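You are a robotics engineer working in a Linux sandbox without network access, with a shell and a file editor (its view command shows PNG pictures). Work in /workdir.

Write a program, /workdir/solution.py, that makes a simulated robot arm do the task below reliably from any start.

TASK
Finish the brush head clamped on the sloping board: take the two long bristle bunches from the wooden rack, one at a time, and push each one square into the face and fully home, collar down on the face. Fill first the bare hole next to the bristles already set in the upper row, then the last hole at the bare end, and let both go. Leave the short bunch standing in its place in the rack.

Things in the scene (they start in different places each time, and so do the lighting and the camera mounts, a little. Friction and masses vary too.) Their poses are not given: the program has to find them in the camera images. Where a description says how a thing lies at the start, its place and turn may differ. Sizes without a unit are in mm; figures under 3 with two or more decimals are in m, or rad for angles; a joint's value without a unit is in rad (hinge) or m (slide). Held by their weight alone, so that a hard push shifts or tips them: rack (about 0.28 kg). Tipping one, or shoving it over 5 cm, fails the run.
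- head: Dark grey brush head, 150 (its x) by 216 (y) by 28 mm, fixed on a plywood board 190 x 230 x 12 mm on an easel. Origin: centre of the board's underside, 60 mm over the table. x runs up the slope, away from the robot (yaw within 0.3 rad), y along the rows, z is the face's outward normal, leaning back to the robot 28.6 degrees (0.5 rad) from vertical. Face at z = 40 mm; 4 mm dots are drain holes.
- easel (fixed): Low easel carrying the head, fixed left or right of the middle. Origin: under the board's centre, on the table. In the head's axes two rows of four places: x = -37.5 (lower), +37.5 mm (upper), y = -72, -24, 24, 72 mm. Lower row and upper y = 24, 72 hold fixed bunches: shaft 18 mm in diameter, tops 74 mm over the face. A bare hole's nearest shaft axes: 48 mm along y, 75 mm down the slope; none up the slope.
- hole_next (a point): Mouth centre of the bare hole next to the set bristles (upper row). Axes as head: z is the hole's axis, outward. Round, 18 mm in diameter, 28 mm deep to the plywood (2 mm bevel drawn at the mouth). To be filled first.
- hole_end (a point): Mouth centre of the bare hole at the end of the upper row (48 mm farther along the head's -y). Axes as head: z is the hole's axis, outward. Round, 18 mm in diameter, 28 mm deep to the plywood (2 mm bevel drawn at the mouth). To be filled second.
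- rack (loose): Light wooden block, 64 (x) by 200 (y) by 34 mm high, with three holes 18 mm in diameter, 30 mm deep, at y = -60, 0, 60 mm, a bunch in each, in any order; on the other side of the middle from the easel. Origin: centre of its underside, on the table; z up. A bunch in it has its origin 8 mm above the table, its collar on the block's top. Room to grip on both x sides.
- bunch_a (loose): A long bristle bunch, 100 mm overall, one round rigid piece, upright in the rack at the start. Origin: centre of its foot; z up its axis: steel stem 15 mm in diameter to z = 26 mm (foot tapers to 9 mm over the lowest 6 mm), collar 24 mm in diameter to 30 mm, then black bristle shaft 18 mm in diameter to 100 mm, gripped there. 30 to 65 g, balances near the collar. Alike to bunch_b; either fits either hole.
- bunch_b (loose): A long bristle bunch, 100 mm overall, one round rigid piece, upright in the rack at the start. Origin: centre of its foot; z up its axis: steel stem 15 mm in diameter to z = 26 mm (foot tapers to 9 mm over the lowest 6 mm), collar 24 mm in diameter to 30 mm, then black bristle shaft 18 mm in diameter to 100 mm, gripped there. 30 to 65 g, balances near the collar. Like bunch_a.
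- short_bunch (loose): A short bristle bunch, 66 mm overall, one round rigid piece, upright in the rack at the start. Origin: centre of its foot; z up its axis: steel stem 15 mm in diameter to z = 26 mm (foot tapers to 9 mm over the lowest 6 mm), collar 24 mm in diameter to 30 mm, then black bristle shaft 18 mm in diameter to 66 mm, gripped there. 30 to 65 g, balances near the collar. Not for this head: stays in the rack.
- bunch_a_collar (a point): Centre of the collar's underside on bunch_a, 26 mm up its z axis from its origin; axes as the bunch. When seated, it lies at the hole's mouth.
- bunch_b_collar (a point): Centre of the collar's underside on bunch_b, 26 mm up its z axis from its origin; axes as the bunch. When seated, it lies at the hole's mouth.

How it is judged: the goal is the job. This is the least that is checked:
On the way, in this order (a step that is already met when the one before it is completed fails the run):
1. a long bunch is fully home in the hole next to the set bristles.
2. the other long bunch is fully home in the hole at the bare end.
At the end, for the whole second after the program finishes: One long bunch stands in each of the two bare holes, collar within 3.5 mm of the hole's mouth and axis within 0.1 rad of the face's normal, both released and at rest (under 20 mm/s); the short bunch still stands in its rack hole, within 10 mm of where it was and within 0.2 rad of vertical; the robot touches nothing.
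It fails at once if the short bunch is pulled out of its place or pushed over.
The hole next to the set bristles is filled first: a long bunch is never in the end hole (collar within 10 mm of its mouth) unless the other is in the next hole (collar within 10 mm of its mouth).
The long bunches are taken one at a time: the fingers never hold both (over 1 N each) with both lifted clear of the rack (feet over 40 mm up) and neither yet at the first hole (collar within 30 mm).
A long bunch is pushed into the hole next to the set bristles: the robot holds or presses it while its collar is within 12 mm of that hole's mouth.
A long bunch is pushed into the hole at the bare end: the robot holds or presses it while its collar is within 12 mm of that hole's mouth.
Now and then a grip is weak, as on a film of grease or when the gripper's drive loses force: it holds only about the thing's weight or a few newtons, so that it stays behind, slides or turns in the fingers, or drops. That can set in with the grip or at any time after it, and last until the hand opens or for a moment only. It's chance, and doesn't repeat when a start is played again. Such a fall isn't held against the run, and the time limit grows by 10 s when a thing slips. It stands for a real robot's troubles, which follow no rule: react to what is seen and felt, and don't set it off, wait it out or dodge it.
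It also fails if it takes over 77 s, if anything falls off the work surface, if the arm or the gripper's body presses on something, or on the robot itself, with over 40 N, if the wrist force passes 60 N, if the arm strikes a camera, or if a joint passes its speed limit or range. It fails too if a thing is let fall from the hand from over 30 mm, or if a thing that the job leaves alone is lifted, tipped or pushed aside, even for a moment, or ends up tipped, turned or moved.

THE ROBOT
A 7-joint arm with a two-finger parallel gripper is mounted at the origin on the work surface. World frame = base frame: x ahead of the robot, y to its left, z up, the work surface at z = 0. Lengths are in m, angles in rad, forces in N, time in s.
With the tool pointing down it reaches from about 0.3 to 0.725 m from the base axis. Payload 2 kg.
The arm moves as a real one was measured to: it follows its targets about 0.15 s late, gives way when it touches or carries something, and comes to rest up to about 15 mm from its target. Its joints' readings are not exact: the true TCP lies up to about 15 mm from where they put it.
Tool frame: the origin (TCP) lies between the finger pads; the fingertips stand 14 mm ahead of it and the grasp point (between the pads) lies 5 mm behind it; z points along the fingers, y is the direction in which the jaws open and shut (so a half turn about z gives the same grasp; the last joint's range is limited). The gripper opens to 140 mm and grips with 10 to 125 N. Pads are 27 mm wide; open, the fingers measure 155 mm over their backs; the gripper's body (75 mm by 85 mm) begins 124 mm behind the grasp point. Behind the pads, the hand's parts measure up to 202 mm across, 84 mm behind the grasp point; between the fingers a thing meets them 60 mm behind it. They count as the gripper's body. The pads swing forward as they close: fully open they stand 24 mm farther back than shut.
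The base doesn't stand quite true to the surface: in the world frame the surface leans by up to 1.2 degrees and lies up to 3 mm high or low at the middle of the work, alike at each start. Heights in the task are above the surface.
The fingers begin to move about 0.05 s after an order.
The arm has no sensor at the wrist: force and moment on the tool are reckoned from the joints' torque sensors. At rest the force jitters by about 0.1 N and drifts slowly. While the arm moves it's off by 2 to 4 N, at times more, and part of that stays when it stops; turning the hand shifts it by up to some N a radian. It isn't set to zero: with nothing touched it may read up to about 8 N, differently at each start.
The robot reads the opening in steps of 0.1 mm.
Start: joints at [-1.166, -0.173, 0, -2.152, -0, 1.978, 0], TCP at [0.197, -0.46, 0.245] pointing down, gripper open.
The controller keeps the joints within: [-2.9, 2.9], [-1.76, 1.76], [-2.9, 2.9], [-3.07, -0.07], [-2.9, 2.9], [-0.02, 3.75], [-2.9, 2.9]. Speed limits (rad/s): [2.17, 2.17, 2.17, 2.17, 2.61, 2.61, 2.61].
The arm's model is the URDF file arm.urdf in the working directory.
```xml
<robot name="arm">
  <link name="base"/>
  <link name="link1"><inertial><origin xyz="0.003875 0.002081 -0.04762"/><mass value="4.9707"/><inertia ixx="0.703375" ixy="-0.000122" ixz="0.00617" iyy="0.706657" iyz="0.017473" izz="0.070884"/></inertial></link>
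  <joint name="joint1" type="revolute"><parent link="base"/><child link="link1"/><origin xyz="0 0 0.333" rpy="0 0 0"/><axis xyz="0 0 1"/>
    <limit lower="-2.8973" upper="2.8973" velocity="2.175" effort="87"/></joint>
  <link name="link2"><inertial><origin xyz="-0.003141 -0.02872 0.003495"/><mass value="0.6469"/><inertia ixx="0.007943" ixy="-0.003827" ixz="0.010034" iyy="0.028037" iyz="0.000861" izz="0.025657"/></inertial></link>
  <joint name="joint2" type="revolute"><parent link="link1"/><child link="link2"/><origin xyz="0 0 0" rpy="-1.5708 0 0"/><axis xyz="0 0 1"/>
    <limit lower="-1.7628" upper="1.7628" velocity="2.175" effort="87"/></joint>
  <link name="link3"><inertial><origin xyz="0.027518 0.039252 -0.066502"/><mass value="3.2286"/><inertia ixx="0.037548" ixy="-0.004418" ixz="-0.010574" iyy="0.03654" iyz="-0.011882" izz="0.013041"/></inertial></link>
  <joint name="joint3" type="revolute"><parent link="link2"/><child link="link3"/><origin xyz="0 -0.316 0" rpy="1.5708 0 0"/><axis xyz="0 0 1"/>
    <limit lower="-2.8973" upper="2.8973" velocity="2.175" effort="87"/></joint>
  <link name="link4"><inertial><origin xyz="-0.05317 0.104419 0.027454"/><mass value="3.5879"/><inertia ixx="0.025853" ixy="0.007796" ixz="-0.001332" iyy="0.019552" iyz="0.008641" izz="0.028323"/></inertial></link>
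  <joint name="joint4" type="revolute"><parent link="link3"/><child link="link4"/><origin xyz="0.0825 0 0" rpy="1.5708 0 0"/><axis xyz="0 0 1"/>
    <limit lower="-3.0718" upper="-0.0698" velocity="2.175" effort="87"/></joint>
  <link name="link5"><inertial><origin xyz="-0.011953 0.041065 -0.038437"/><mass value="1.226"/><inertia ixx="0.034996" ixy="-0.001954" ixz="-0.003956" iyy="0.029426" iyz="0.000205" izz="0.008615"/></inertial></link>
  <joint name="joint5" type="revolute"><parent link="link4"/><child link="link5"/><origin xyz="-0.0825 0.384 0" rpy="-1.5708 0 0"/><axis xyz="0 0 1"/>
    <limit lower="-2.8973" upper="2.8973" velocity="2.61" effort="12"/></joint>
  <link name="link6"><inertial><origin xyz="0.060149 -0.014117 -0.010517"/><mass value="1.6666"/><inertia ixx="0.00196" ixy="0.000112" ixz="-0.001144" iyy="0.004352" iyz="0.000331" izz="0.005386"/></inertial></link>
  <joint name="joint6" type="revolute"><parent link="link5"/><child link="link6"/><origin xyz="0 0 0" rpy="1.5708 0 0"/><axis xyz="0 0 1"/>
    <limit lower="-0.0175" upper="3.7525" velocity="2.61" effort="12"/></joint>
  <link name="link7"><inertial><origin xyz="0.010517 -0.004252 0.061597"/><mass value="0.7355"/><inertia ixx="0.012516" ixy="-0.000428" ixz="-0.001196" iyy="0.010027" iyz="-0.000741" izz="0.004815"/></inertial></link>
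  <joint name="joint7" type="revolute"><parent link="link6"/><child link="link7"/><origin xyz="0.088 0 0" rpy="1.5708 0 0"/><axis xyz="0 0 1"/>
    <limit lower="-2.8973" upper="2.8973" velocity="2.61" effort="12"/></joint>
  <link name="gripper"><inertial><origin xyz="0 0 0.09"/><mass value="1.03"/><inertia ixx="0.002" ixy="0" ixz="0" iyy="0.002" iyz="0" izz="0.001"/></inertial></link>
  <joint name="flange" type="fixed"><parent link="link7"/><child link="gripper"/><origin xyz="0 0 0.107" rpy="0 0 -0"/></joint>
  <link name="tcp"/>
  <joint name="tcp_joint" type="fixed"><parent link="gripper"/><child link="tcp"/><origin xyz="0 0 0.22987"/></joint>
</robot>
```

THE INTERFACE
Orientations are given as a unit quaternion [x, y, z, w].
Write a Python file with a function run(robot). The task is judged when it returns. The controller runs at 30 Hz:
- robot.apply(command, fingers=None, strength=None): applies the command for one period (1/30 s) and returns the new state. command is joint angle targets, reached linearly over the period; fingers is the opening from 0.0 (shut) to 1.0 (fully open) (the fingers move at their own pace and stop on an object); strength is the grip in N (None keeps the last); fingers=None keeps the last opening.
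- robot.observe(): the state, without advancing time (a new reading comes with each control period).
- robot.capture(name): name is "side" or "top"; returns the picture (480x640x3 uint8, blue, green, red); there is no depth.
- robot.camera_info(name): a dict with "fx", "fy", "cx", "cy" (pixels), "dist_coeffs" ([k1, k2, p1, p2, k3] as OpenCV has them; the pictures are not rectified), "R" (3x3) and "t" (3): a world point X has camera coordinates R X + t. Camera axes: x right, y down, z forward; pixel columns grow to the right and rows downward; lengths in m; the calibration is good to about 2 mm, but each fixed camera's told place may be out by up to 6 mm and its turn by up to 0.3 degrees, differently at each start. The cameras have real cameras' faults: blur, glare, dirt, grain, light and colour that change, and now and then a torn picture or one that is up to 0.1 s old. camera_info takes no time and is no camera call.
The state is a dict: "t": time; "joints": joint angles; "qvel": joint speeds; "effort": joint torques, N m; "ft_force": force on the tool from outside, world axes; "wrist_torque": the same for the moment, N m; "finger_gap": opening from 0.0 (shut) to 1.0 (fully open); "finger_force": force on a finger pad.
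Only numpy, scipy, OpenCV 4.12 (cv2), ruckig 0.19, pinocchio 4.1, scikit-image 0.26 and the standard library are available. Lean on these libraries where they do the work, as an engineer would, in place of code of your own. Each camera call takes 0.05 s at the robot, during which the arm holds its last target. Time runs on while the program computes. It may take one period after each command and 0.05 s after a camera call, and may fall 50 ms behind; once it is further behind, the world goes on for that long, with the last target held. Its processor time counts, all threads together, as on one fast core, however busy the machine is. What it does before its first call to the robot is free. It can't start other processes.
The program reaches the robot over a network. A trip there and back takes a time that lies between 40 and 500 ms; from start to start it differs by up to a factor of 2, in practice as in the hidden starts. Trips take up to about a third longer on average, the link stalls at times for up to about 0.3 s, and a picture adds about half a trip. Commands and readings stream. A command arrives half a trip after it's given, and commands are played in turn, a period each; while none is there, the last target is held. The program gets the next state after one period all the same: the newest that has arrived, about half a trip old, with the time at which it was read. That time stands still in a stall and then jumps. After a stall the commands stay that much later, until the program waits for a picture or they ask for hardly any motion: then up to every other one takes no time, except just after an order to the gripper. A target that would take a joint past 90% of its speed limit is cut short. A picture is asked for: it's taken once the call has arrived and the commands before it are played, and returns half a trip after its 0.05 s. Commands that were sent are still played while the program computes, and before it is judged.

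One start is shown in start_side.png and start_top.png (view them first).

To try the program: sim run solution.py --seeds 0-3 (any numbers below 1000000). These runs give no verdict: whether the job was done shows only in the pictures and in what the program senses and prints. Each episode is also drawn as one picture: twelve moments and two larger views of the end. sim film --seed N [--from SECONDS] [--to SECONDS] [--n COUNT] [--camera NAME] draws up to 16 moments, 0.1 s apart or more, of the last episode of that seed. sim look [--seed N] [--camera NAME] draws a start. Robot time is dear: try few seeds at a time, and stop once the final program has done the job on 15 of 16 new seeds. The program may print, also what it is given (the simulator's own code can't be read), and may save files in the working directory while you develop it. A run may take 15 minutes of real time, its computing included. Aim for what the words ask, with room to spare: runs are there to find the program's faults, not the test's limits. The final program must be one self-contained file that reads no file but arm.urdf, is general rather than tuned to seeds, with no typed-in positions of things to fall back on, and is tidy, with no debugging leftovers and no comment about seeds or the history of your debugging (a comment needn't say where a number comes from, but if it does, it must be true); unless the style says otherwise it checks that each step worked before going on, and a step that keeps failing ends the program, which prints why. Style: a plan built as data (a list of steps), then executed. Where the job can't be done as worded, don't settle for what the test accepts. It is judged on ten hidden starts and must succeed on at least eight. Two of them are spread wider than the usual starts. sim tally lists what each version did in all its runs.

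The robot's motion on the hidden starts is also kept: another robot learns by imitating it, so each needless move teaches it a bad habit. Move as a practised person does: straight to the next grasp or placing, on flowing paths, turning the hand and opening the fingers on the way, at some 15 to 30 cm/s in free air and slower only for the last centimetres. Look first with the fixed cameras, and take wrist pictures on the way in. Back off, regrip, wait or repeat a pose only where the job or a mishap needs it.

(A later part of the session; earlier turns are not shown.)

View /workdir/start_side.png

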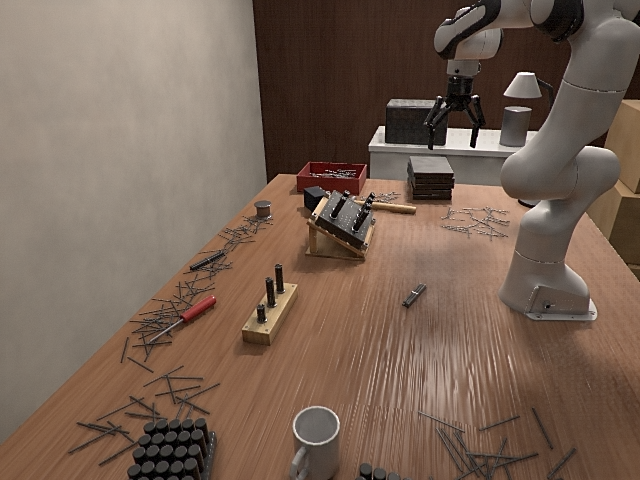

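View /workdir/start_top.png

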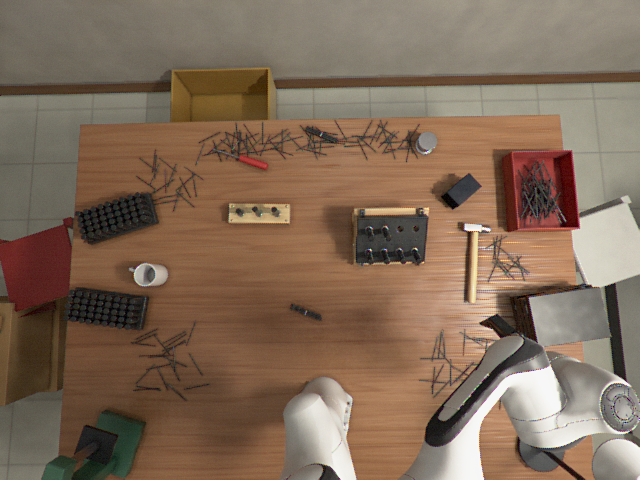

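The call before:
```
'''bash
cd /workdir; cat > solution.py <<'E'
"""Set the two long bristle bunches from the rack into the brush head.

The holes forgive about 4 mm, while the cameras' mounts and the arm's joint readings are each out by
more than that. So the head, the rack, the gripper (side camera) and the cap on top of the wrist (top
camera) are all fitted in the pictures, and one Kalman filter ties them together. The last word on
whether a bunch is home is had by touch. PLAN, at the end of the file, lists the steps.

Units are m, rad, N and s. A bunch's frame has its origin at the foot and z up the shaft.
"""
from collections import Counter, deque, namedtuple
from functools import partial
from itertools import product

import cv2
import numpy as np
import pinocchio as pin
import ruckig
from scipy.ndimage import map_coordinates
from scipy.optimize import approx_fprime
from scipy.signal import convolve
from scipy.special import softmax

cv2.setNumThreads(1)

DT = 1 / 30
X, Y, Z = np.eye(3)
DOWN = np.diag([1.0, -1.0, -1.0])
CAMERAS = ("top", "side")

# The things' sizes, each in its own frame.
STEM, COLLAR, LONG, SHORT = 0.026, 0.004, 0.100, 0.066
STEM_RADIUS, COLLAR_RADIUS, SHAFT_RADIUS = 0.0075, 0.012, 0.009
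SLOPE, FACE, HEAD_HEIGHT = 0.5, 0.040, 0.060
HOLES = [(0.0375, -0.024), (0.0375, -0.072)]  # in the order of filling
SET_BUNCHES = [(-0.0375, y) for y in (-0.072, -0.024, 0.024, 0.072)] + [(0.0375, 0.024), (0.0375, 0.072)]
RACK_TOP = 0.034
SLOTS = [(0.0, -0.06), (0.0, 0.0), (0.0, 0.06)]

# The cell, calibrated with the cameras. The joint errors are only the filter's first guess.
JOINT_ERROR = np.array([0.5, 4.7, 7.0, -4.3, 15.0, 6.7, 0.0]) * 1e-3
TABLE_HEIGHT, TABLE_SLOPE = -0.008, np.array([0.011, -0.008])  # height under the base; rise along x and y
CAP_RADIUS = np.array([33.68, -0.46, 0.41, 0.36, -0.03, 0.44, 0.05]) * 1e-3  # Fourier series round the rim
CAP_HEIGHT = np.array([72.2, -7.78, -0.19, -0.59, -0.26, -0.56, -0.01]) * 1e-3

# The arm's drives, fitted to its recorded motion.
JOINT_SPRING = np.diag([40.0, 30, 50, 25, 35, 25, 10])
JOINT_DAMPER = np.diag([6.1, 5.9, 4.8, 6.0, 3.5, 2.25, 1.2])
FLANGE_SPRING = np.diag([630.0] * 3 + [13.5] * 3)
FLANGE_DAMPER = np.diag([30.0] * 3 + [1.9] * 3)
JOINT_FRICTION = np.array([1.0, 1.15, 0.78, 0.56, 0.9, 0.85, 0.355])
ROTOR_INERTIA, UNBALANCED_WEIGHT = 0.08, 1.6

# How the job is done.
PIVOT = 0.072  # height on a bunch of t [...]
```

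        ends = np.cumsum([len(part.points) for part in parts])[:-1]
        return list(zip([part.paint for part in parts], np.split(pixels, ends)))


class Window:
    """A rectangle of the picture around an outline, in which outlines are drawn finer than a pixel."""
    FINE = 4

    def __init__(self, outline, margin):
        pixels = np.concatenate([polygon for _, polygon in outline])
        self.corner = np.floor(pixels.min(0)).astype(int) - margin
        self.size = np.ceil(pixels.max(0)).astype(int) + margin + 1 - self.corner

    def crop(self, image):
        return cv2.warpAffine(image, np.c_[np.eye(2), -self.corner], self.size,
                              flags=cv2.INTER_NEAREST, borderMode=cv2.BORDER_REPLICATE)

    def raster(self, outline, value_of, shift=0, ground=0):
        canvas = np.full(self.size[::-1] * self.FINE, ground, np.uint8)
        for paint, polygon in outline:
            corners = np.rint(((polygon + shift - self.corner + 0.5) * self.FINE - 0.5) * 16).astype(np.int32)
            cv2.fillConvexPoly(canvas, cv2.convexHull(corners), value_of(paint), shift=4)
        return canvas

    def soften(self, canvas):
        return blurred(cv2.resize(canvas, self.size, interpolation=cv2.INTER_AREA), 0.7)

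    def cover(self, outline, shift=0):
        return self.soften(self.raster(outline, lambda _: 255, shift)) / 255


def blurred(image, sigma):
    return cv2.GaussianBlur(image.astype(np.float32), (0, 0), sigma)


def detail(image):
    """The image without its slow shading: shadows, glare and flicker."""
    return image - blurred(image, 4)


def grown(mask, pixels):
    return cv2.dilate(mask.astype(np.uint8), np.ones((2 * pixels + 1,) * 2, np.uint8)) > 0


def sample(image, pixels):
    return map_coordinates(image, (pixels[..., 1], pixels[..., 0]), order=1, mode="nearest")


def brightness_and_warmth(picture):
    """Warmth tells wood, lit or in shadow, from the grey and black things."""
    blue, green, red = cv2.split(blurred(picture, 0.9))
    brightness = blurred(picture @ np.float32([0.25, 0.5, 0.25]), 0.5)
    return np.dstack([brightness, 200 * (red - blue) / (red + green + blue + 30)])


def relit(empty, seen, unchanged):
    """The empty scene's brightness in the light of a later picture, judged where nothing has changed."""
    return empty * (blurred(seen * unchanged, 6) + 0.01) / (blurred(empty * unchanged, 6) + 0.01)


def darkening(seen, behind, black):
    """From -0.5 where the background shows to 0.5 where something black covers it; 0 if they look alike."""
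    contrast = behind - black
    return (np.clip((behind - seen) / np.maximum(contrast, 20), 0, 1) - 0.5) * np.clip(contrast / 60, 0, 1)


def robust_weights(residual):
    spread = 1.5 * np.median(abs(residual), axis=0) + 1
    return 1 / (1 + (residual / (3 * spread)) ** 2), spread


# ---------------------------------------------------------------- finding the head and the rack

def scan(camera, channel, shape, mount, tones, yaws, side):
    """Slide drawings of a thing over the left (1) or right (-1) of the work. Gives the best (score, place)."""
    found = []
    for yaw in yaws:
        pose = on_table(0.55, 0.2 * side, yaw) * mount
        outline, height = camera.outline(shape, pose), pose.translation[2]
        window = Window(outline, 5)
        drawing = window.soften(window.raster(outline, lambda paint: tones.get(paint.split()[0], 0), 0, tones["table"]))
        mask = grown(window.cover(outline) > 0.1, 4).astype(np.float32)
        origin = camera.project(pose.translation) - window.corner
        area = camera.project(lattice((0.28, 0.82), (-0.02 * side, 0.45 * side), [height])) - origin
        low, high = np.maximum(area.min(0), 0).astype(int), area.max(0).astype(int) + window.size
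        scores = cv2.matchTemplate(channel[low[1]:high[1], low[0]:high[0]], drawing, cv2.TM_CCOEFF_NORMED, mask=mask)
        _, score, _, at = cv2.minMaxLoc(np.nan_to_num(scores, posinf=0))
        found.append((score, (*camera.at_height(low + at + origin, height)[:2], yaw)))
    return max(found)


class View:
    """One camera's picture of a thing, explained as a drawing whose paints may take any colour."""
    REACH = 10  # pixels by which the drawing may be out

    def __init__(self, camera, image, shape, pose, hidden=()):
        self.camera, self.shape, self.hidden, self.shift = camera, shape, hidden, np.zeros(2)
        self.window = Window(camera.outline(shape, pose), self.REACH + 5)
        self.pixels = detail(self.window.crop(image))

    def layers(self, pose, shape=None):
        """The paints, each one's share of each pixel (the ground's first), and the pixels worth using."""
        window, outline = self.window, self.camera.outline(shape or self.shape, pose)
        paints = sorted({paint for paint, _ in outline})
        labels = window.raster(outline, lambda paint: paints.index(paint) + 1, self.shift)
        layers = np.dstack([window.soften(cv2.compare(labels, k, cv2.CMP_EQ)) for k in range(len(paints) + 1)]) / 255
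        used = grown(layers[..., 0] < 0.5, 2) & ~grown(window.cover(self.hidden, self.shift) > 0.1, 2)
        return paints, detail(layers), used

    def misfit_by_shift(self, pose):
        """The log of the share of the picture left unexplained, for each whole-pixel shift within reach."""
        _, layers, used = self.layers(pose)
        inside = (slice(self.REACH, -self.REACH),) * 2
        layers, used = layers[inside], used[inside]
        basis, strength, _ = np.linalg.svd(layers[used], full_matrices=False)

        def correlate(image, values):
            template = np.zeros(used.shape, np.float32)
            template[used] = values
            return cv2.matchTemplate(image, template, cv2.TM_CCORR)

        misfit = np.zeros((2 * self.REACH + 1,) * 2, np.float32)
        for channel in cv2.split(self.pixels):
            explained = sum(correlate(channel, column) ** 2 for column in basis.T[strength > 1])
            misfit += np.log(1 - explained / (correlate(channel ** 2, 1) + used.sum() + 1))
        return misfit

    def misfit_by_shape(self, pose, shapes):
        """Minus the log likelihood of each of several shapes, judged near where they differ."""
        window, drawings = self.window, [self.layers(pose, shape) for shape in shapes]
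        shafts = [window.cover([part for part in self.camera.outline(shape, pose) if part[0] == "shaft"], self.shift)
                  for shape in shapes]
        used = np.any([used for _, _, used in drawings], axis=0)
        telling = grown(np.ptp(shafts, axis=0) > 0.3, 2)[used]
        if not telling.any():
            return np.zeros(len(shapes))
        seen = self.pixels[used][:, 0]
        mixes = [layers[used] for _, layers, _ in drawings]
        residuals = np.array([seen - mix @ np.linalg.lstsq(mix, seen, rcond=1e-3)[0] for mix in mixes])
        return telling.sum() / 2 * np.log(np.mean(residuals[:, telling] ** 2, axis=1) + 1)

    def normal_equations(self, pose):
        """Gauss-Newton terms for the drawing's shift across and down and the thing's yaw."""
        paints, layers, used = self.layers(pose)
        mix, seen = layers[used], self.pixels[used]
        weight = np.ones(len(seen))
        for _ in range(3):
            solver = np.linalg.solve((mix.T * weight) @ mix + 0.01 * np.eye(mix.shape[1]), mix.T * weight)
            colours = solver @ seen
            residual = seen - mix @ colours
            weights, spread = robust_weights(residual)
            weight = weights.prod(1)
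        palette = np.zeros((256, 1, 2), np.uint8)
        palette[:len(colours), 0] = np.clip(colours + 128, 0, 255)

        def turned(angle):
            outline = self.camera.outline(self.shape, frame(turn(angle * Z) @ pose.rotation, pose.translation))
            outline = [part for part in outline if part[0] in paints]
            labels = self.window.raster(outline, lambda paint: paints.index(paint) + 1, self.shift)
            return detail(self.window.soften(cv2.LUT(cv2.merge([labels, labels]), palette)))[used]

        down, across = np.gradient(layers @ colours, axis=(0, 1))
        J = np.dstack([-across[used], -down[used], (turned(0.015) - turned(-0.015)) / 0.03]).reshape(len(seen), -1)
        J = (J - mix @ (solver @ J)).reshape(-1, 3)
        weight = (weight[:, None] / spread ** 2 / (6, 12)).ravel()  # neighbouring pixels are not independent
        return (J.T * weight) @ J, (J.T * weight) @ residual.ravel()


def refine(views, place, mount, rounds):
    """Fit a thing's place (x, y, yaw), and each view's shift, to the pictures."""
    place = np.array(place, float)
    for _ in range(rounds):
        pose = on_table(*place) * mount
        H = np.diag([100, 100, 1] + [0.3, 0.3] * len(views))
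        g = -H @ np.r_[0, 0, 0, np.ravel([view.shift for view in views])]
        for k, view in enumerate(views):
            chain = np.zeros((3, len(g)))
            chain[:2, :2] = view.camera.flow(pose.translation)[:, :2]
            chain[[2, 0, 1], [2, 3 + 2 * k, 4 + 2 * k]] = 1
            view_H, view_g = view.normal_equations(pose)
            H, g = H + chain.T @ view_H @ chain, g + chain.T @ view_g
        step = np.linalg.solve(H, g)
        place += step[:3]
        for view, shift in zip(views, step[3:].reshape(-1, 2)):
            view.shift = view.shift + shift
    return place


# ---------------------------------------------------------------- finding the arm and a loose bunch

def match_silhouette(outline, pivot, image, empty, reach=12):
    """Where a black outline stands against the empty scene: a 2 x 3 map from drawn to seen pixels."""
    window = Window(outline, reach + 4)
    seen, empty, drawn = window.crop(image), window.crop(empty), window.cover(outline)
    evidence = darkening(seen, empty * np.median(seen / (empty + 1)), np.percentile(seen[drawn > 0.9], 30))
    scores = cv2.matchTemplate(evidence.astype(np.float32), drawn[reach:-reach, reach:-reach], cv2.TM_CCORR)
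    move = np.r_[np.array(cv2.minMaxLoc(scores)[3]) - reach, 0.0]  # across, down, turn about the pivot
    rows, columns = np.indices(seen.shape)
    centre = pivot - window.corner

    def mapping(origin):
        return cv2.getRotationMatrix2D(origin, -np.degrees(move[2]), 1) + np.c_[np.zeros((2, 2)), move[:2]]

    for _ in range(6):
        cover = cv2.warpAffine(drawn, mapping(centre), window.size)
        if not (cover > 0.9).any():
            return None
        behind = relit(empty, seen, ~grown(cover > 0.05, 1))
        contrast = behind - np.median(seen[cover > 0.9])
        down, across = np.gradient(cover)
        steepness = np.hypot(down, across)
        residual = (seen - behind + cover * contrast)[steepness > 0.03]
        spin = down * (columns - centre[0] - move[0]) - across * (rows - centre[1] - move[1])
        J = (np.dstack([across, down, spin, steepness]) * contrast[..., None])[steepness > 0.03]
        weight = robust_weights(residual)[0]
        move += np.linalg.solve((J.T * weight) @ J + np.eye(4), (J.T * weight) @ residual)[:3]
    return mapping(pivot)


def match_cap(rim, image, reach=12):
    """The shift in pixels from the drawn rim of the wrist cap to the seen one, or None."""
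    outward = (np.roll(rim, -1, 0) - np.roll(rim, 1, 0))[:, ::-1] * (1, -1)
    outward *= np.sign(np.sum(outward * (rim - rim.mean(0)))) / np.linalg.norm(outward, axis=1)[:, None]

    def rise(pixels):
        return sample(image, pixels + 0.8 * outward) - sample(image, pixels - 0.8 * outward)

    shifts = lattice(*[np.arange(-reach, reach + 1.0)] * 2)
    shift = shifts[np.clip(rise(rim + shifts[:, None]), 0, 60).sum(1).argmax()]
    offsets = np.linspace(-2.5, 2.5, 21)[:, None]
    for _ in range(2):
        profile = rise(rim + shift + offsets[..., None] * outward)
        peak = np.maximum(profile - 0.6 * profile.max(0), 0) + 1e-6
        distance = (peak * offsets).sum(0) / peak.sum(0)
        crisp = (profile.max(0) > max(0.5 * np.median(profile.max(0)), 10)) & (abs(distance) < 1.2)
        if crisp.sum() < len(rim) / 2:
            return None
        shift = shift + np.linalg.lstsq(outward[crisp], distance[crisp], rcond=None)[0]
    return shift


class Change:
    """What has appeared in one camera's view of a region since the empty scene, as evidence for a bunch."""
    SAMPLES = lattice(np.arange(0.002, LONG, 0.004), (-0.67, 0, 0.67))  # height on the bunch; share of its radius

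    def __init__(self, camera, image, empty, region, hidden):
        self.camera, self.window = camera, Window([("region", camera.project(region))], 4)
        (seen, warmth), (empty, empty_warmth) = cv2.split(self.window.crop(image)), cv2.split(self.window.crop(empty))
        clear = self.window.cover(hidden) < 0.05
        behind = relit(empty, seen, clear & (abs(np.log((seen + 10) / (empty + 10))) < 0.4))
        self.black = darkening(seen, behind, 0.3 * np.median(behind)) * clear
        unlike = np.hypot((seen - behind) / (0.4 * behind + 15), detail(warmth - empty_warmth) / 20)
        self.steel = (np.minimum(unlike, 1) - 0.4) * 0.5 * clear

    def score(self, feet, axes):
        """The evidence, in pixels, under each of many bunches."""
        height, share = self.SAMPLES.T
        radius = np.select([height < 0.004, height < STEM, height < STEM + COLLAR],
                           [0.0055, STEM_RADIUS, COLLAR_RADIUS], SHAFT_RADIUS)
        foot = self.camera.project(feet) - self.window.corner
        along = self.camera.project(feet + LONG * axes) - self.window.corner - foot
        length = np.linalg.norm(along, axis=1) + 1e-9
        scale = self.camera.K[0, 0] / ((feet - self.camera.centre) @ self.camera.R[2])
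        across = along[:, ::-1] * (1, -1) * (scale / length)[:, None]
        pixels = foot[:, None] + along[:, None] * (height / LONG)[:, None] + across[:, None] * (share * radius)[:, None]
        shaft = height > STEM + COLLAR
        total = sample(self.black, pixels[:, shaft]) @ radius[shaft] + sample(self.steel, pixels[:, ~shaft]) @ radius[~shaft]
        return total * 2 * scale * length / len(height)


def find_lying(changes):
    """(evidence, pose) of the likeliest bunch lying on the table; the pose's x axis points down."""
    def lying(x, y, yaw, dip):
        axes = np.c_[np.cos(yaw) * np.cos(dip), np.sin(yaw) * np.cos(dip), -np.sin(dip)]
        return np.c_[x, y, table_height(x, y) + COLLAR_RADIUS] - (STEM + COLLAR / 2) * axes, axes

    def score(guesses):
        return sum(change.score(*lying(*guesses.T)) for change in changes)

    top, found = changes[0], []
    blobs = blurred(top.black, 2)
    for _ in range(3):
        at = cv2.minMaxLoc(blobs)[3]
        cv2.circle(blobs, at, 15, -1, -1)
        x, y, _ = top.camera.at_height(at + top.window.corner, COLLAR_RADIUS)
        back, yaw = lattice(np.arange(0.01, 0.07, 0.006), np.arange(0, 2 * np.pi, 0.1)).T
        guesses = np.c_[x - back * np.cos(yaw), y - back * np.sin(yaw), yaw, 0 * yaw]
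        for size in (2, 1, 0.5):
            steps = lattice(*[np.arange(-2, 3)] * 4) * size * (0.0015, 0.0015, 0.03, 0.04)
            guesses = guesses[score(guesses).argmax()] + steps
            guesses[:, 3] = np.clip(guesses[:, 3], -0.25, 0.045)  # it rests on its collar and one end
        scores = score(guesses)
        found.append((scores.max(), tuple(softmax(scores) @ guesses)))
    evidence, (x, y, yaw, dip) = max(found)
    return evidence, frame(turn(yaw * Z) @ turn((np.pi / 2 + dip) * Y), lying(x, y, yaw, dip)[0][0])


# ---------------------------------------------------------------- what is known

class Belief:
    """A Kalman filter over everything that is known only roughly."""
    JOINTS = slice(0, 7)  # true angles less their readings
    CAMERA = {"top": slice(7, 13), "side": slice(13, 19)}  # shift and turn of the mounts
    THING = {"head": slice(19, 23), "rack": slice(23, 27)}  # x, y, yaw, height over the table
    GRIP = slice(27, 30)  # the held bunch's offset across and along itself, and its tilt, between the pads

    def __init__(self, robot):
        self.info = {name: robot.camera_info(name) for name in CAMERAS}
        self.x = np.r_[JOINT_ERROR, np.zeros(23)]
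        self.P = np.diag(np.r_[[0.003] * 7, ([0.0035] * 3 + [0.003] * 3) * 2, np.zeros(11)] ** 2)
        self.hold = UPRIGHT_HOLD  # the bunch's pivot in the tool frame, as planned

    def reset(self, part, value, covariance):
        self.x[part] = value
        self.P[part, :] = self.P[:, part] = 0
        self.P[part, part] = covariance

    def doubt(self, part, spread):
        self.P[part, part] += np.diag(np.square(spread))

    def sensitivity(self, predict):
        """How a quantity that `predict` works out from this belief changes with it."""
        mean = self.x

        def value(x):
            self.x = x
            return np.ravel(predict())

        H = np.atleast_2d(approx_fprime(mean, value, 1e-6))
        self.x = mean
        return H

    def covariance(self, predict):
        H = self.sensitivity(predict)
        return H @ self.P @ H.T

    def update(self, predict, measured, noise):
        """Take in a measurement of a predicted quantity. False, and no change, if it is not credible."""
        H, surprise = self.sensitivity(predict), np.ravel(measured) - np.ravel(predict())
        S = H @ self.P @ H.T + np.diag(np.square(noise) * np.ones(len(surprise)))
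        if surprise @ np.linalg.solve(S, surprise) > 16 + len(surprise):
            return False
        gain = np.linalg.solve(S, H @ self.P).T
        self.x, self.P = self.x + gain @ surprise, self.P - gain @ S @ gain.T
        return True

    def camera(self, name):
        return Camera(self.info[name], self.x[self.CAMERA[name]])

    def true(self, joints):
        return joints + self.x[self.JOINTS]

    def thing(self, name):
        x, y, yaw, height = self.x[self.THING[name]]
        return shifted(on_table(x, y, yaw), height * Z) * MOUNT[name]

    def yaw(self, name):
        return self.x[self.THING[name]][2]

    def grip(self):
        """The held bunch in the tool frame."""
        across, along, tilt = self.x[self.GRIP]
        return self.hold * frame(turn(tilt * Y), (across, 0, along)) * frame(position=-PIVOT * Z)

    def astray(self, joints, place):
        """Where the held bunch's foot is, for these joint readings, in the frame of a bunch's place."""
        return place.actInv((link_pose(self.true(joints)) * self.grip()).translation)


# ---------------------------------------------------------------- moving

class Arm:
    """Leads the soft, sticky arm along paths by adding to each target the stretch that its springs need."""

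    def __init__(self, robot, belief):
        self.robot, self.belief, self.state = robot, belief, robot.observe()
        self.q, self.speed = np.array(self.state["joints"]), np.zeros(7)  # where the readings should be
        self.recent = deque([self.q] * 16, maxlen=16)
        self.rub, self.trim, self.awake, self.fresh = np.zeros(7), np.zeros(7), 0.0, True
        self.opening, self.force = FULL_GAP, np.zeros(3)

    @property
    def joints(self):
        return self.state["joints"]

    @property
    def gap(self):
        return self.state["finger_gap"] * FULL_GAP

    def pose(self):
        return link_pose(self.belief.true(self.joints))

    def aim(self):
        return link_pose(self.belief.true(self.q))

    def joints_for(self, pose):
        start = self.belief.true(self.q)
        return self.q + solve_joints(pose, start) - start

    def tick(self, q=None, touching=False, yielding=False):
        """One period. While `touching`, straying is not corrected; while `yielding`, motion is not helped."""
        q = self.q if q is None else q
        speed = np.zeros(7) if yielding else (q - self.q) / DT
        acceleration = np.zeros(7) if yielding else (speed - self.speed) / DT
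        self.q, self.speed = q, speed
        flange, tool = jacobian(q, "gripper"), jacobian(q)[:3]
        spring = JOINT_SPRING + flange.T @ FLANGE_SPRING @ flange
        damper = JOINT_DAMPER + flange.T @ FLANGE_DAMPER @ flange

        # Readings come late by an unknown time, so they are compared with the nearest recent target.
        self.trim *= 0.986
        if self.fresh and not touching:
            strays = np.array(self.recent)[:-2] - self.joints
            stray = strays[np.einsum("ij,jk,ik->i", strays, spring, strays).argmin()]
            calm = 1 / (1 + (np.linalg.norm(tool @ speed) / 0.06) ** 2)
            self.trim = np.clip(self.trim + DT * calm * (0.5 * spring + 250 * tool.T @ tool) @ stray, -1.5, 1.5)
        self.recent.append(q)
        self.rub += (np.sign(speed) - self.rub) * np.minimum(1 - np.exp(-abs(speed) * DT / 0.0006), 0.3)
        self.awake = min(1.0, self.awake + 2 * DT)

        inertial = pin.rnea(MODEL, DATA, q, speed, acceleration) - pin.computeGeneralizedGravity(MODEL, DATA, q)
        torque = (0.9 * (damper @ speed + inertial + ROTOR_INERTIA * acceleration) + JOINT_FRICTION * self.rub
                  + self.trim + tool.T @ (self.force + self.awake * UNBALANCED_WEIGHT * Z))
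        before = self.state["t"]
        self.state = self.robot.apply(q + np.linalg.solve(spring, torque), self.opening / FULL_GAP, GRIP_FORCE)
        self.fresh = self.state["t"] > before

    def wait(self, until, limit, touching=False):
        for _ in range(round(limit / DT)):
            self.tick(touching=touching)
            if until():
                return True
        return False

    def play(self, joints_at, length, stop, touching=lambda: False):
        """Run along a path from rest to rest. Once `stop` is true, brakes and returns False."""
        timer, given, step = ruckig.Ruckig(1, DT), ruckig.InputParameter(1), ruckig.OutputParameter(1)
        given.current_position, given.target_position = [0], [length]
        given.max_velocity, given.max_acceleration, given.max_jerk = [FAST], [0.8], [5.0]
        result, stopped = ruckig.Result.Working, False
        while result == ruckig.Result.Working:
            result = timer.update(given, step)
            step.pass_to_input(given)
            self.tick(joints_at(min(step.new_position[0], length)), touching())
            if not stopped and stop():
                stopped, given.control_interface = True, ruckig.ControlInterface.Velocity
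                given.max_acceleration, given.max_jerk = [1.5], [15.0]
        return not stopped

    def follow(self, poses, blend, ending=((0, FAST),), stop=lambda: False, touching=lambda: False):
        """Flow through tool poses, rounding corners over `blend`. `ending` lists (distance left, speed)."""
        start = self.aim()
        knots = np.array([np.r_[p.translation, pin.log3(p.rotation @ start.rotation.T)] for p in [start] + poses])
        marks = np.r_[0, np.cumsum(np.linalg.norm(np.diff(knots, axis=0) * ([1] * 3 + [0.15] * 3), axis=1) + 1e-6)]
        grid = np.linspace(0, marks[-1], 600)
        path = np.array([np.interp(grid, marks, column) for column in knots.T]).T
        half = int(min(blend / marks[-1], 0.5) * len(grid)) + 1
        kernel = np.hanning(2 * half + 1)[:, None]
        path = np.pad(path, ((half, half), (0, 0)), "reflect", reflect_type="odd")
        path = convolve(path, kernel / kernel.sum(), "valid")
        stretched = np.r_[0, np.cumsum(grid[1] * FAST / np.interp(marks[-1] - grid[1:], *zip(*ending)))]

        def joints_at(progress):
            point = np.array([np.interp(progress, stretched, column) for column in path.T])
            return self.joints_for(frame(turn(point[3:]) @ start.rotation, point[:3]))

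        return self.play(joints_at, stretched[-1], stop, touching)

    def swing(self, true_joints, stop=lambda: False):
        """Go straight in joint space: for wide turns of the hand, high over the table."""
        start, change = self.q, true_joints - self.belief.true(self.q)
        travel = np.linalg.norm(link_pose(true_joints).translation - self.aim().translation)
        length = max(1.1 * travel, 0.25 * abs(change).max(), 1e-3)
        return self.play(lambda progress: start + change * progress / length, length, stop)


# ---------------------------------------------------------------- the job

# A bunch to take: its pose, how the hand will hold it and how it will be turned in the hole. `slot` is its
# place in the rack, if it is there. `swings` are joints above it and above the hole, if it lies on the table.
Source = namedtuple("Source", "pose hold spin slot swings", defaults=[UPRIGHT_HOLD, -np.pi / 2, None, None])


class Job:
    """The actions of the plan, what they share, and their helpers."""

    def __init__(self, robot):
        self.robot = robot
        self.belief = Belief(robot)
        self.arm = Arm(robot, self.belief)
        self.home = self.arm.q.copy()
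        self.empty, self.seen = {}, {}  # pictures by camera: at the start, and the latest
        self.stock = {}  # {slot: length} of the bunches in the rack
        self.source = None
        self.way_out = []  # poses to pass before the hand is free to travel
        self.misses = []  # joint readings at which the foot met the face
        self.calibrated = self.mislaid = False

    # Places

    def in_slot(self, slot):
        """A bunch in the rack, turned so that the jaws are across the row and the hand need hardly twist."""
        twist = np.clip(self.belief.yaw("head") - self.belief.yaw("rack"), -0.6, 0.6)
        return self.belief.thing("rack") * frame(turn((twist - np.pi / 2) * Z), (*slot, RACK_TOP - STEM))

    def in_hole(self, hole, spin=None):
        spin = self.source.spin if spin is None else spin
        return self.belief.thing("head") * frame(turn(spin * Z), (*HOLES[hole], FACE - STEM))

    def holding(self, place, rise=0.0, offset=(0, 0)):
        """The tool pose that holds the bunch `rise` out of a place along its axis."""
        return place * frame(position=(*offset, rise)) * self.belief.grip().inverse()

    def clearance(self, q, gap, filled):
        """The least distance from the arm's far end to the easel, the rack, their bunches and the base."""
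        head, rack = self.belief.thing("head"), self.belief.thing("rack")
        boxes = [(head, (-0.1, -0.118, -0.12), (0.1, 0.118, FACE)),
                 (rack, (-0.032, -0.1, 0), (0.032, 0.1, RACK_TOP)),
                 (frame(), (-0.2, -0.12, 0), (0.12, 0.12, 0.45))]
        boxes += [(head, (x - 0.01, y - 0.01, 0), (x + 0.01, y + 0.01, FACE + LONG - STEM))
                  for x, y in SET_BUNCHES + HOLES[:filled]]
        boxes += [(rack, (-0.01, y - 0.01, 0), (0.01, y + 0.01, RACK_TOP + length - STEM))
                  for (_, y), length in self.stock.items()]
        parts = arm_shape(q, gap)
        parts = [part for part in parts if part.paint != "link"] + parts[-1:]
        points = np.concatenate([part.points + share * (part.points.mean(0) - part.points)
                                 for part in parts for share in (0, 0.5)])
        local = [(moved(pose.inverse(), points), low, high) for pose, low, high in boxes]
        return min(np.linalg.norm(p - np.clip(p, low, high), axis=1).min() for p, low, high in local)

    # Seeing

    def photograph(self, count=1):
        """Both cameras' pictures; the median of several rules out a torn one."""
        shots = {name: [self.robot.capture(name) for _ in range(count)] for name in CAMERAS}
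        self.arm.state = self.robot.observe()
        return {name: brightness_and_warmth(np.median(shots[name], axis=0) if count > 1 else shots[name][0])
                for name in CAMERAS}

    def look(self):
        """Take pictures at rest, and correct the belief by where the wrist and the gripper are seen."""
        arm = self.arm
        arm.wait(lambda: abs(arm.state["qvel"]).max() < 0.03, 0.5)
        for _ in range(2):
            self.seen = self.photograph()
            sighted = [self.sight_cap(), self.sight_hand()]
            self.calibrated |= any(sighted)
            if all(sighted):
                return
        if not self.calibrated:
            raise Mishap("the cameras do not find the hand")

    def sight_cap(self):
        belief, rim = self.belief, cap_rim()

        def drawn():
            return belief.camera("top").project(moved(link_pose(belief.true(self.arm.joints), "link6"), rim))

        shift = match_cap(drawn(), self.seen["top"][..., 0])
        return shift is not None and belief.update(lambda: drawn().mean(0), drawn().mean(0) + shift, 0.4)

    def sight_hand(self):
        belief, arm, camera = self.belief, self.arm, self.belief.camera("side")

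        def marks():
            return belief.camera("side").project(moved(arm.pose(), [-0.02 * Z, -0.18 * Z]))

        outline = camera.outline(hand_shape(arm.gap), arm.pose())
        if arm.opening == 0 and not self.dropped():
            outline += camera.outline([rod("shaft", (0, 0), SHAFT_RADIUS, STEM + COLLAR, LONG)], arm.pose() * belief.grip())
        mapping = match_silhouette(outline, marks()[0], self.seen["side"][..., 0], self.empty["side"][..., 0])
        return mapping is not None and belief.update(marks, np.c_[marks(), [1, 1]] @ mapping.T, [0.4, 0.6, 0.7, 2.0])

    def arm_outline(self, name):
        return self.belief.camera(name).outline(arm_shape(self.belief.true(self.arm.joints), self.arm.gap))

    def sight_held_bunch(self):
        """Find the bunch between the pads anew if it has moved there, or was taken from the table."""
        belief, pivot = self.belief, self.arm.pose() * self.belief.hold
        guesses = lattice(np.arange(-4, 5, 2) * 1e-3, np.arange(-50, 15, 2) * 1e-3, np.arange(-20, 21) * 0.03)
        across, along, tilt = guesses.T
        axes = np.c_[np.sin(tilt), 0 * tilt, np.cos(tilt)]
        feet = moved(pivot, np.c_[across, 0 * tilt, along] - PIVOT * axes)
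        region = moved(pivot, lattice((-0.07, 0.07), (-0.04, 0.04), (-0.14, 0.05)))
        evidence = sum(Change(belief.camera(name), self.seen[name], self.empty[name], region, self.arm_outline(name))
                       .score(feet, axes @ pivot.rotation.T) for name in CAMERAS)
        evidence = evidence / 1.5 - 0.5 * np.sum((guesses / (0.002, 0.03, 0.12)) ** 2, axis=1)
        as_believed = np.all(abs(guesses - belief.x[Belief.GRIP]) < (0.003, 0.004, 0.04), axis=1)
        if self.source.swings or evidence.max() > evidence[as_believed].max(initial=-np.inf) + 5:
            chance = softmax(evidence)
            spread = np.cov(guesses.T, aweights=chance, ddof=0) + np.diag([0.001, 0.002, 0.02]) ** 2
            belief.reset(Belief.GRIP, chance @ guesses, spread)

    def compare(self, thing, shapes):
        """The misfit of each of several shapes of the head or the rack to the latest pictures."""
        misfits, pose = 0, self.belief.thing(thing)
        for name in CAMERAS:
            camera, hidden = self.belief.camera(name), self.arm_outline(name)
            if thing == "rack":
                hidden += camera.outline(partial(head_shape, filled=1), self.belief.thing("head"))
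            misfits += View(camera, self.seen[name], shapes[0], pose, hidden).misfit_by_shape(pose, shapes)
        return misfits

    def filled(self, hole):
        """The evidence that a bunch stands in this hole: negative if it looks bare."""
        bare, full = self.compare("head", [partial(head_shape, filled=count) for count in (hole, hole + 1)])
        return bare - full

    # Feeling

    def dropped(self):
        return self.arm.gap < EMPTY_GAP

    def weak(self):
        return self.arm.state["finger_force"] < 0.5 * GRIP_FORCE

    def check_held(self):
        if self.dropped():
            self.mislaid = True
            raise Mishap("the bunch is not between the fingers", Job.choose)

    def lower(self, place, offset=(0, 0)):
        """Lower the held bunch into a place until it is in or meets something.

        Returns a function that gives the force with which the bunch is pushed back.
        """
        arm, axis = self.arm, place.rotation[:, 2]
        free_forces = deque([arm.state["ft_force"]], maxlen=20)

        def height():
            return self.belief.astray(arm.joints, place)[2]

        def resistance():
            return (arm.state["ft_force"] - np.median(free_forces, axis=0)) @ axis

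        def stop():
            if height() > STEM + 0.006:
                free_forces.append(arm.state["ft_force"])
            return self.dropped() or resistance() > TOUCH_FORCE

        lined_up = np.clip(height() - 0.04, min(height(), STEM + 0.008), HOVER)
        arm.follow([self.holding(place, lined_up, offset), self.holding(place, 0, offset)], 0.035 if lined_up > 0.06 else 0.005,
                   [(STEM + 0.006, SLOW), (STEM + 0.07, FAST)], stop, lambda: height() < STEM + 0.002)
        return resistance

    def press(self, place, resistance):
        """Push along the axis, going with whatever gives, until the hand stands still against a firm stop."""
        arm, axis, start = self.arm, place.rotation[:, 2], self.arm.aim()
        floor = place.act(GRIP_HEIGHT * Z)
        level, lowest, track = 0.0, (floor - start.translation) @ axis, []
        firm = False
        for k in range(round(2.5 / DT)):
            reached, now = (arm.pose().translation - start.translation) @ axis, arm.state["t"]
            track.append((now, reached))
            lately = [depth for time, depth in track if time > now - 0.15]
            firm = k > 6 and len(lately) > 3 and np.ptp(lately) < 0.0004 and resistance() > TOUCH_FORCE
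            if firm or self.dropped():
                break
            level += 0.3 * (max(reached, lowest) - level)
            arm.force = -PUSH_FORCE * min(1, (k + 1) / 4) * axis
            arm.tick(arm.joints_for(shifted(start, level * axis)), touching=True, yielding=True)
        joints = arm.joints
        for share in (0.7, 0.5, 0):
            arm.force = share * arm.force
            arm.tick(touching=True)
        return firm, joints

    def best_offset(self, hole):
        """Where to try the foot, from the believed middle of the hole, given the misses so far."""
        if not self.misses:
            return np.zeros(2)
        belief, offsets = self.belief, lattice(*[np.arange(-14, 15) * 1e-3] * 2)
        spread = belief.covariance(lambda: belief.astray(self.misses[-1], self.in_hole(hole))[:2])
        chance = softmax(-0.5 * np.sum(offsets * np.linalg.solve(spread, offsets.T).T, axis=1))

        def caught(aims):
            return np.linalg.norm(np.array(aims)[:, None] - offsets, axis=2) < 0.0038

        chance *= np.prod(1 - 0.97 * caught([belief.astray(q, self.in_hole(hole))[:2] for q in self.misses]), axis=0)
        return offsets[(caught(offsets) @ chance).argmax()]

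    def let_go(self):
        arm = self.arm
        arm.opening = NARROW_GAP if self.source.swings else OPEN_GAP
        if not arm.wait(lambda: arm.gap > 2 * SHAFT_RADIUS + 0.008, 1.5, touching=True):
            raise Mishap("the fingers do not open")

    # Getting a lost bunch back

    def spot_standing(self, hole):
        """Look whether a lost bunch stands in the rack or has dropped into the hole. Gives it in the latter case."""
        self.look()
        stocks = [self.stock] + [{**self.stock, slot: LONG} for slot in SLOTS if slot not in self.stock]
        misfits = self.compare("rack", [partial(rack_shape, stock=stock) for stock in stocks])
        if misfits.min() < misfits[0] - 15:
            self.stock = stocks[misfits.argmin()]
        elif self.filled(hole) > 15:
            return Source(self.in_hole(hole, -np.pi / 2))
        return None

    def spot_lying(self, hole):
        """Find a bunch at rest on the table and plan how to take it."""
        belief, region = self.belief, lattice((0.15, 0.8), (-0.55, 0.55), (0, 0.05))
        last = None
        for _ in range(12):
            changes = []
            for name in CAMERAS:
                camera = belief.camera(name)
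                hidden = self.arm_outline(name) + camera.outline(partial(head_shape, filled=hole), belief.thing("head"))
                hidden += camera.outline(rack_shape, belief.thing("rack"))
                changes.append(Change(camera, self.seen[name], self.empty[name], region, hidden))
            evidence, pose = find_lying(changes)
            if evidence > 15 and last is not None and np.linalg.norm(pose.act(PIVOT * Z) - last.act(PIVOT * Z)) < 0.003:
                return self.plan_pickup(pose, hole)
            last = pose
            self.arm.wait(lambda: False, 0.3)
            self.seen = self.photograph()
        raise Mishap("the fallen bunch is not to be seen at rest on the table")

    def plan_pickup(self, lying, hole):
        """Take a lying bunch with the hand leaning towards its crown, so that it can go straight to the hole."""
        options = []
        for lean, flip in product((0.8, 0.6, 0.4, 0.2), (1, -1)):
            pose = lying * frame(turn((1 - flip) * np.pi / 2 * Z))
            rotation = turn(flip * (lean - np.pi / 2) * Y) @ DOWN
            corner = np.array([0.0135 * flip, 0, 0.0145])  # the pad's lowest corner
            pivot = pose.act(PIVOT * Z)
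            depth = pivot[2] - table_height(*pivot[:2]) - 0.001
            hold = frame(rotation, corner - flip * depth * rotation[:, 0])
            ungrip = (hold * frame(position=-PIVOT * Z)).inverse()
            pick = joints_through([raised(pose * ungrip, z) for z in (CRUISE + 0.03, 0.15, 0.08, 0.04, 0)])
            room = min(self.clearance(q, NARROW_GAP, hole) for q in pick) if pick else 0
            if room < 0.002:
                continue
            for spin in np.arange(0, 2 * np.pi, np.pi / 8):
                put = joints_through([self.in_hole(hole, spin) * frame(position=rise * Z) * ungrip
                                      for rise in (HOVER + 0.04, HOVER / 2, 0)])
                if put is None or self.clearance(put[-1], NARROW_GAP, hole) < 0.008:
                    continue
                if min(link_pose(q).translation[2] for q in np.linspace(pick[0], put[0], 9)) > CRUISE - 0.01:
                    cost = np.linalg.norm(put[0] - pick[0]) + 2 * abs(np.sin(spin)) - 2 * lean - 200 * min(room, 0.015)
                    options.append((cost, Source(pose, hold, spin, swings=(pick[0], put[0]))))
        if not options:
            raise Mishap("the fallen bunch lies where the hand cannot take it")
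        return min(options, key=lambda option: option[0])[1]

    # The plan's actions

    def survey(self):
        """Find the head and the rack, and which bunch is the short one."""
        belief = self.belief
        self.empty = self.photograph(3)
        top, side = [belief.camera(name) for name in CAMERAS]
        brightness, warmth = cv2.split(self.empty["top"])
        head_score, head = max(scan(top, warmth, head_shape, MOUNT["head"], {"table": 200, "board": 230, "hole": 50},
                                    np.linspace(-0.5, 0.5, 11), half) for half in (-1, 1))
        rack_score, rack = scan(top, np.log(brightness + 20), rack_shape, MOUNT["rack"],
                                {"table": 110, "rack": 190, "collar": 100}, np.linspace(-1.5, 1.5, 25), -np.sign(head[1]))
        if head_score < 0.5 or rack_score < 0.3:
            raise Mishap("the head or the rack is not to be seen from above", Job.survey)

        places, views = {"head": head, "rack": rack}, {}

        def pose(name):
            return on_table(*places[name]) * MOUNT[name]

        for name, shape in (("head", head_shape), ("rack", rack_shape)):
            views[name] = [View(top, self.empty["top"], shape, pose(name))]
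            places[name] = refine(views[name], places[name], MOUNT[name], 3)
            hidden = side.outline(head_shape, pose("head")) if name == "rack" and head[1] > 0 else ()
            views[name].append(View(side, self.empty["side"], shape, pose(name), hidden))

        # The side camera is out by much the same at both things, so each helps to find the other.
        misfit = {name: views[name][1].misfit_by_shift(pose(name)) for name in views}
        shared = cv2.minMaxLoc(sum(blurred(image, 1) for image in misfit.values()))[2]
        near = cv2.circle(np.zeros(misfit["head"].shape, np.uint8), shared, 2, 1, -1)
        for name in views:
            views[name][1].shift = np.array(cv2.minMaxLoc(misfit[name], near)[2], float) - View.REACH

        stocks = [{slot: SHORT if slot == short else LONG for slot in SLOTS} for short in SLOTS]
        shapes = [partial(rack_shape, stock=stock) for stock in stocks]
        misfits = sum(view.misfit_by_shape(pose("rack"), shapes) for view in views["rack"])
        if np.sort(misfits)[1] < misfits.min() + 10:
            raise Mishap("the short bunch cannot be told from the long ones", Job.survey)
        self.stock = stocks[misfits.argmin()]
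        for view in views["rack"]:
            view.shape = shapes[misfits.argmin()]

        for name, mark in (("rack", 0.05 * Z), ("head", (0.02, -0.02, FACE))):
            places[name] = refine(views[name], places[name], MOUNT[name], 4)
            belief.reset(Belief.THING[name], np.r_[places[name], 0], np.diag([0.02, 0.02, 0.005, 0.001]) ** 2)
            for camera, view in zip(CAMERAS, views[name]):
                belief.update(lambda: belief.camera(camera).project(moved(belief.thing(name), mark)),
                              view.camera.project(moved(pose(name), mark)) + view.shift, 0.35)

    def choose(self, hole):
        """Decide which bunch goes into this hole; after a loss, look for it first."""
        arm, source = self.arm, None
        if self.mislaid:
            arm.opening = OPEN_GAP
            arm.wait(lambda: arm.gap > OPEN_GAP - 0.002, 1.0)
            arm.follow([arm.aim() * frame(position=-0.01 * Z), raised(arm.aim(), 0.16)], 0.03)
            self.mislaid, self.way_out = False, []
            source = self.spot_standing(hole)
        if source is None and LONG not in self.stock.values():
            last = self.way_out[-1] if self.way_out else arm.aim()
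            arm.follow(self.way_out + [raised(last, CRUISE + 0.03)], 0.05)
            arm.swing(self.belief.true(self.home))
            self.way_out = []
            source = self.spot_standing(hole)
            if source is None and LONG not in self.stock.values():
                source = self.spot_lying(hole)
        if source is None:
            head = self.belief.thing("head").translation
            slot = min((slot for slot in self.stock if self.stock[slot] == LONG),
                       key=lambda slot: np.linalg.norm(self.in_slot(slot).translation - head))
            source = Source(self.in_slot(slot), slot=slot)
        self.source, self.misses, self.belief.hold = source, [], source.hold
        self.belief.reset(Belief.GRIP, 0, np.zeros((3, 3)))

    def reach(self, hole):
        """Bring the open fingers round the bunch. The first time, stop just above it to see the hand."""
        arm, source, way = self.arm, self.source, self.way_out
        arm.opening, self.way_out = NARROW_GAP if source.swings else OPEN_GAP, []
        ending = [(0.01, GENTLE), (0.1, FAST)]
        if source.swings:
            arm.swing(source.swings[0])
            arm.follow([self.holding(source.pose)], 0, [(0.01, SLOW), (0.1, FAST)])
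        else:
            if np.linalg.norm(source.pose.actInv(arm.aim().translation)[:2]) > 0.02:
                last = way[-1] if way else arm.aim()
                way = way + [raised(last, 0.23), self.holding(source.pose, 0.17)]
            if not self.calibrated:
                arm.follow(way + [self.holding(source.pose, 0.085)], 0.12)
                self.look()
                self.source = source = source._replace(pose=self.in_slot(source.slot))
                way = []
            rise = min(0.065, source.pose.actInv(arm.aim().translation)[2] - GRIP_HEIGHT) if not way else 0.065
            arm.follow(way + [self.holding(source.pose, rise), self.holding(source.pose)], 0.07 if way else 0.02, ending)

        def off():
            return np.linalg.norm(arm.pose().translation - arm.aim().translation)

        arm.wait(lambda: off() < 0.002, 0.6)
        if off() > 0.007:
            self.mislaid = True
            raise Mishap("the fingers met something on the way to the bunch", Job.choose)

    def grasp(self, hole):
        """Close on the bunch, check the grip and note where the bunch sits in it."""
        arm, belief = self.arm, self.belief
        arm.opening = 0
        arm.wait(lambda: self.dropped() or not self.weak(), 0.9, touching=True)
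        if self.dropped():
            self.stock.pop(self.source.slot, None)
        self.check_held()
        if self.weak():
            self.let_go()
            raise Mishap("the grip is weak", Job.grasp)
        self.stock.pop(self.source.slot, None)
        belief.reset(Belief.GRIP, 0, np.diag([0.005, 0.005, 0.005]) ** 2)
        belief.update(lambda: belief.astray(arm.joints, self.in_slot(self.source.slot) if self.source.slot
                                            else self.source.pose)[[0, 2]], (0, 0), 0.0005)

    def carry(self, hole):
        """Lift the bunch and bring it above the hole. If the grip fades over the rack, put it back."""
        arm, source = self.arm, self.source
        hover = self.holding(self.in_hole(hole), HOVER)

        def fading():
            return self.weak() and np.linalg.norm(source.pose.actInv(arm.aim().translation)[:2]) < 0.02

        if source.swings:
            if arm.follow([raised(arm.aim(), CRUISE + 0.03)], 0, stop=self.dropped):
                if arm.swing(source.swings[1], self.dropped):
                    arm.follow([hover], 0, stop=self.dropped)
        elif source.slot:
            lift = self.holding(source.pose, CRUISE - arm.aim().translation[2])
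            if not arm.follow([lift, hover], 0.1, stop=lambda: self.dropped() or fading()) and not self.dropped():
                self.lower(source.pose)
                self.check_held()
                self.let_go()
                self.stock[source.slot] = LONG
                raise Mishap("the grip faded", Job.choose)
        self.check_held()

    def line_up(self, hole):
        """Above the hole, see where the hand is and whether the bunch has moved in it."""
        if self.source.slot or self.source.swings or self.misses:
            self.look()
            self.check_held()
            self.sight_held_bunch()
            if hole > 0 and self.filled(hole - 1) < -15:
                raise Mishap("the first hole is bare again")

    def seat(self, hole):
        """Push the bunch home. If the foot meets the face, lift it off and try the next likeliest spot."""
        arm, belief = self.arm, self.belief
        while True:
            place, offset = self.in_hole(hole), self.best_offset(hole)
            firm, joints = self.press(place, self.lower(place, offset))
            self.check_held()

            def astray():
                return belief.astray(joints, self.in_hole(hole))

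            fingers_on_collar = place.actInv(link_pose(belief.true(joints)).translation)[2] < GRIP_HEIGHT - 0.005
            if firm and (abs(astray()[2]) < 0.0065 or fingers_on_collar):
                belief.update(astray, np.zeros(3), [0.0015, 0.0015, 0.0007])
                return
            if not self.misses:
                belief.doubt(Belief.THING["head"], [0.003, 0.003, 0, 0.002])
            on_face = firm and belief.update(lambda: astray()[2], STEM, 0.001)
            self.misses += [joints] * on_face
            look_again = not on_face or len(self.misses) % 4 == 0
            arm.follow([shifted(arm.aim(), place.rotation[:, 2] * (HOVER - astray()[2] if look_again else 0.012))], 0)
            if look_again:
                raise Mishap("the bunch does not go home", Job.line_up)

    def release(self, hole):
        self.let_go()
        self.way_out = [shifted(self.arm.aim(), 0.115 * self.in_hole(hole).rotation[:, 2])]

    def finish(self, hole):
        """Draw the hand clear and see that the last bunch stands in its hole."""
        self.arm.follow(self.way_out, 0)
        self.way_out = []
        self.look()
        if self.filled(hole) < -15:
            raise Mishap("the last hole is bare", Job.choose)


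Step = namedtuple("Step", "action hole tries", defaults=[None, 4])
FILL = (Job.choose, Job.reach, Job.grasp, Job.carry, Job.line_up, Job.seat, Job.release)
PLAN = ([Step(Job.survey, tries=3)]
        + [Step(action, hole) for hole in range(len(HOLES)) for action in FILL]
        + [Step(Job.finish, len(HOLES) - 1, tries=2)])


def run(robot):
    job, failures, index = Job(robot), Counter(), 0
    while index < len(PLAN):
        step = PLAN[index]
        try:
            step.action(job, *([] if step.hole is None else [step.hole]))
            index += 1
        except Mishap as mishap:
            failures[step] += 1
            hopeless = mishap.resume is None or failures[step] >= step.tries
            print(f"{'Stopped' if hopeless else 'Trying again'} at {step.action.__name__}: {mishap}.")
            if hopeless:
                return
            index = [(s.action, s.hole) for s in PLAN].index((mishap.resume, step.hole))
    print("Both long bunches are home.")
E
cat > rec.py <<'E'
# development wrapper: records everything the solution senses and does
import sys,pickle,numpy as np,traceback
sys.dont_write_bytecode=True
sys.path.insert(0,'/workdir')
import solution as S
np.set_printoptions(precision=1,suppress=True,linewidth=200)
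class Rec:
    def __init__(s,r): s.r=r; s.log=[]; s.shots=[]; s.job=None; s.step=''; s.ev=[]
    def camera_info(s,n): return s.r.camera_info(n)
    def observe(s): return s.r.observe()
    def capture(s,n):
        b=s.job.belief
        im=s.r.capture(n); s.shots.append(dict(cam=n,im=im,st=s.r.observe(),n=len(s.log),step=s.step,x=b.x.copy(),P=b.P.copy(),hold=b.hold.homogeneous,stock=dict(s.job.stock),opening=s.job.arm.opening)); return im
    def apply(s,c,fingers=None,strength=None):
        c,fingers=s.tamper(c,fingers)
        st=s.r.apply(c,fingers,strength); s.log.append((np.array(c),st,s.job.arm.q.copy(),s.step,s.job.belief.x.copy(),fingers)); return st
    def tamper(s,c,f): return c,f
def run(robot,R=Rec):
    r=R(robot)
    init=S.Job.__init__
    def i2(self,rb): r.job=self; init(self,rb)
    S.Job.__init__=i2
    def wrap(f):
        def g(self,*a):
            r.step=f.__name__+''.join(map(str,a)); r.t0=len(r.log); t=robot.observe()['t']
            try: return f(self,*a)
            finally: r.ev.append(f"{r.step}:{robot.observe()['t']-t:.1f}")
        g.__name__=f.__name__; setattr(S.Job,f.__name__,g)
    for f in {p.action for p in S.PLAN}: wrap(f)
    S.PLAN[:]=[p._replace(action=getattr(S.Job,p.action.__name__)) for p in S.PLAN]
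    up=S.Belief.update; ups=[]
    def u2(self,pred,meas,noise):
        s0=np.ravel(meas)-np.ravel(pred()); ok=up(self,pred,meas,noise); k=1e3 if np.max(noise)<.1 else 1
        if r.step[:4] in('seat','line','reac') or not ok: ups.append(f"{r.step}{np.round(s0*k,1)}{'' if ok else ' REJECTED'}")
        return ok
    S.Belief.update=u2
    cmp=S.Job.compare
    def c2(self,*a):
        m=cmp(self,*a); ups.append(f"{a[0]}{np.round(m-m[0])}"); return m
    S.Job.compare=c2
    sb=S.Job.sight_held_bunch
    def s2(self):
        x=self.belief.x[27:].copy(); sb(self)
        if (x!=self.belief.x[27:]).any(): ups.append(f"HELD{self.belief.x[27:]*1e3}+-{np.sqrt(np.diag(self.belief.P)[27:])*1e3}")
    S.Job.sight_held_bunch=s2
    fl=S.find_lying
    def f2(c):
        e,p=fl(c); ups.append(f"LYING {e:.0f} {p.translation*1e3}{p.rotation[:,2]*10}"); return e,p
    S.find_lying=f2
    try: S.run(r)
    except Exception: print(traceback.format_exc())
    key=int(r.shots[0]['im'].sum())
    weak=[(l[3],round(l[1]['t'],2)) for a,l in zip(r.log,r.log[1:]) if l[5]==0 and a[5]==0 and a[1]['finger_force']>=25>l[1]['finger_force']]
    print(' '.join(e for e in r.ev if not e.endswith(':0.0'))); print(' '.join(ups)); print('key',key,'force drops',weak)
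    pickle.dump(dict(info=r.job.belief.info,log=r.log,shots=r.shots,x=r.job.belief.x),open(f'data/r_{key}.pkl','wb'))
E
OMP_NUM_THREADS=1 python3 dev/off.py 2>&1 | cut -c1-170
```

```text
Traceback (most recent call last):
  File "/workdir/dev/off.py", line 11, in <module>
    j=S.Job(Still(pickle.load(open(f'data/start{s}.pkl','rb')))); t=time.time(); j.survey(); print(s,j.belief.x[19:27]*1e3,j.in_rack,round(time.time()-t,2))
                                                                                                                           ^^^^^^^^^
AttributeError: 'Job' object has no attribute 'in_rack'
```

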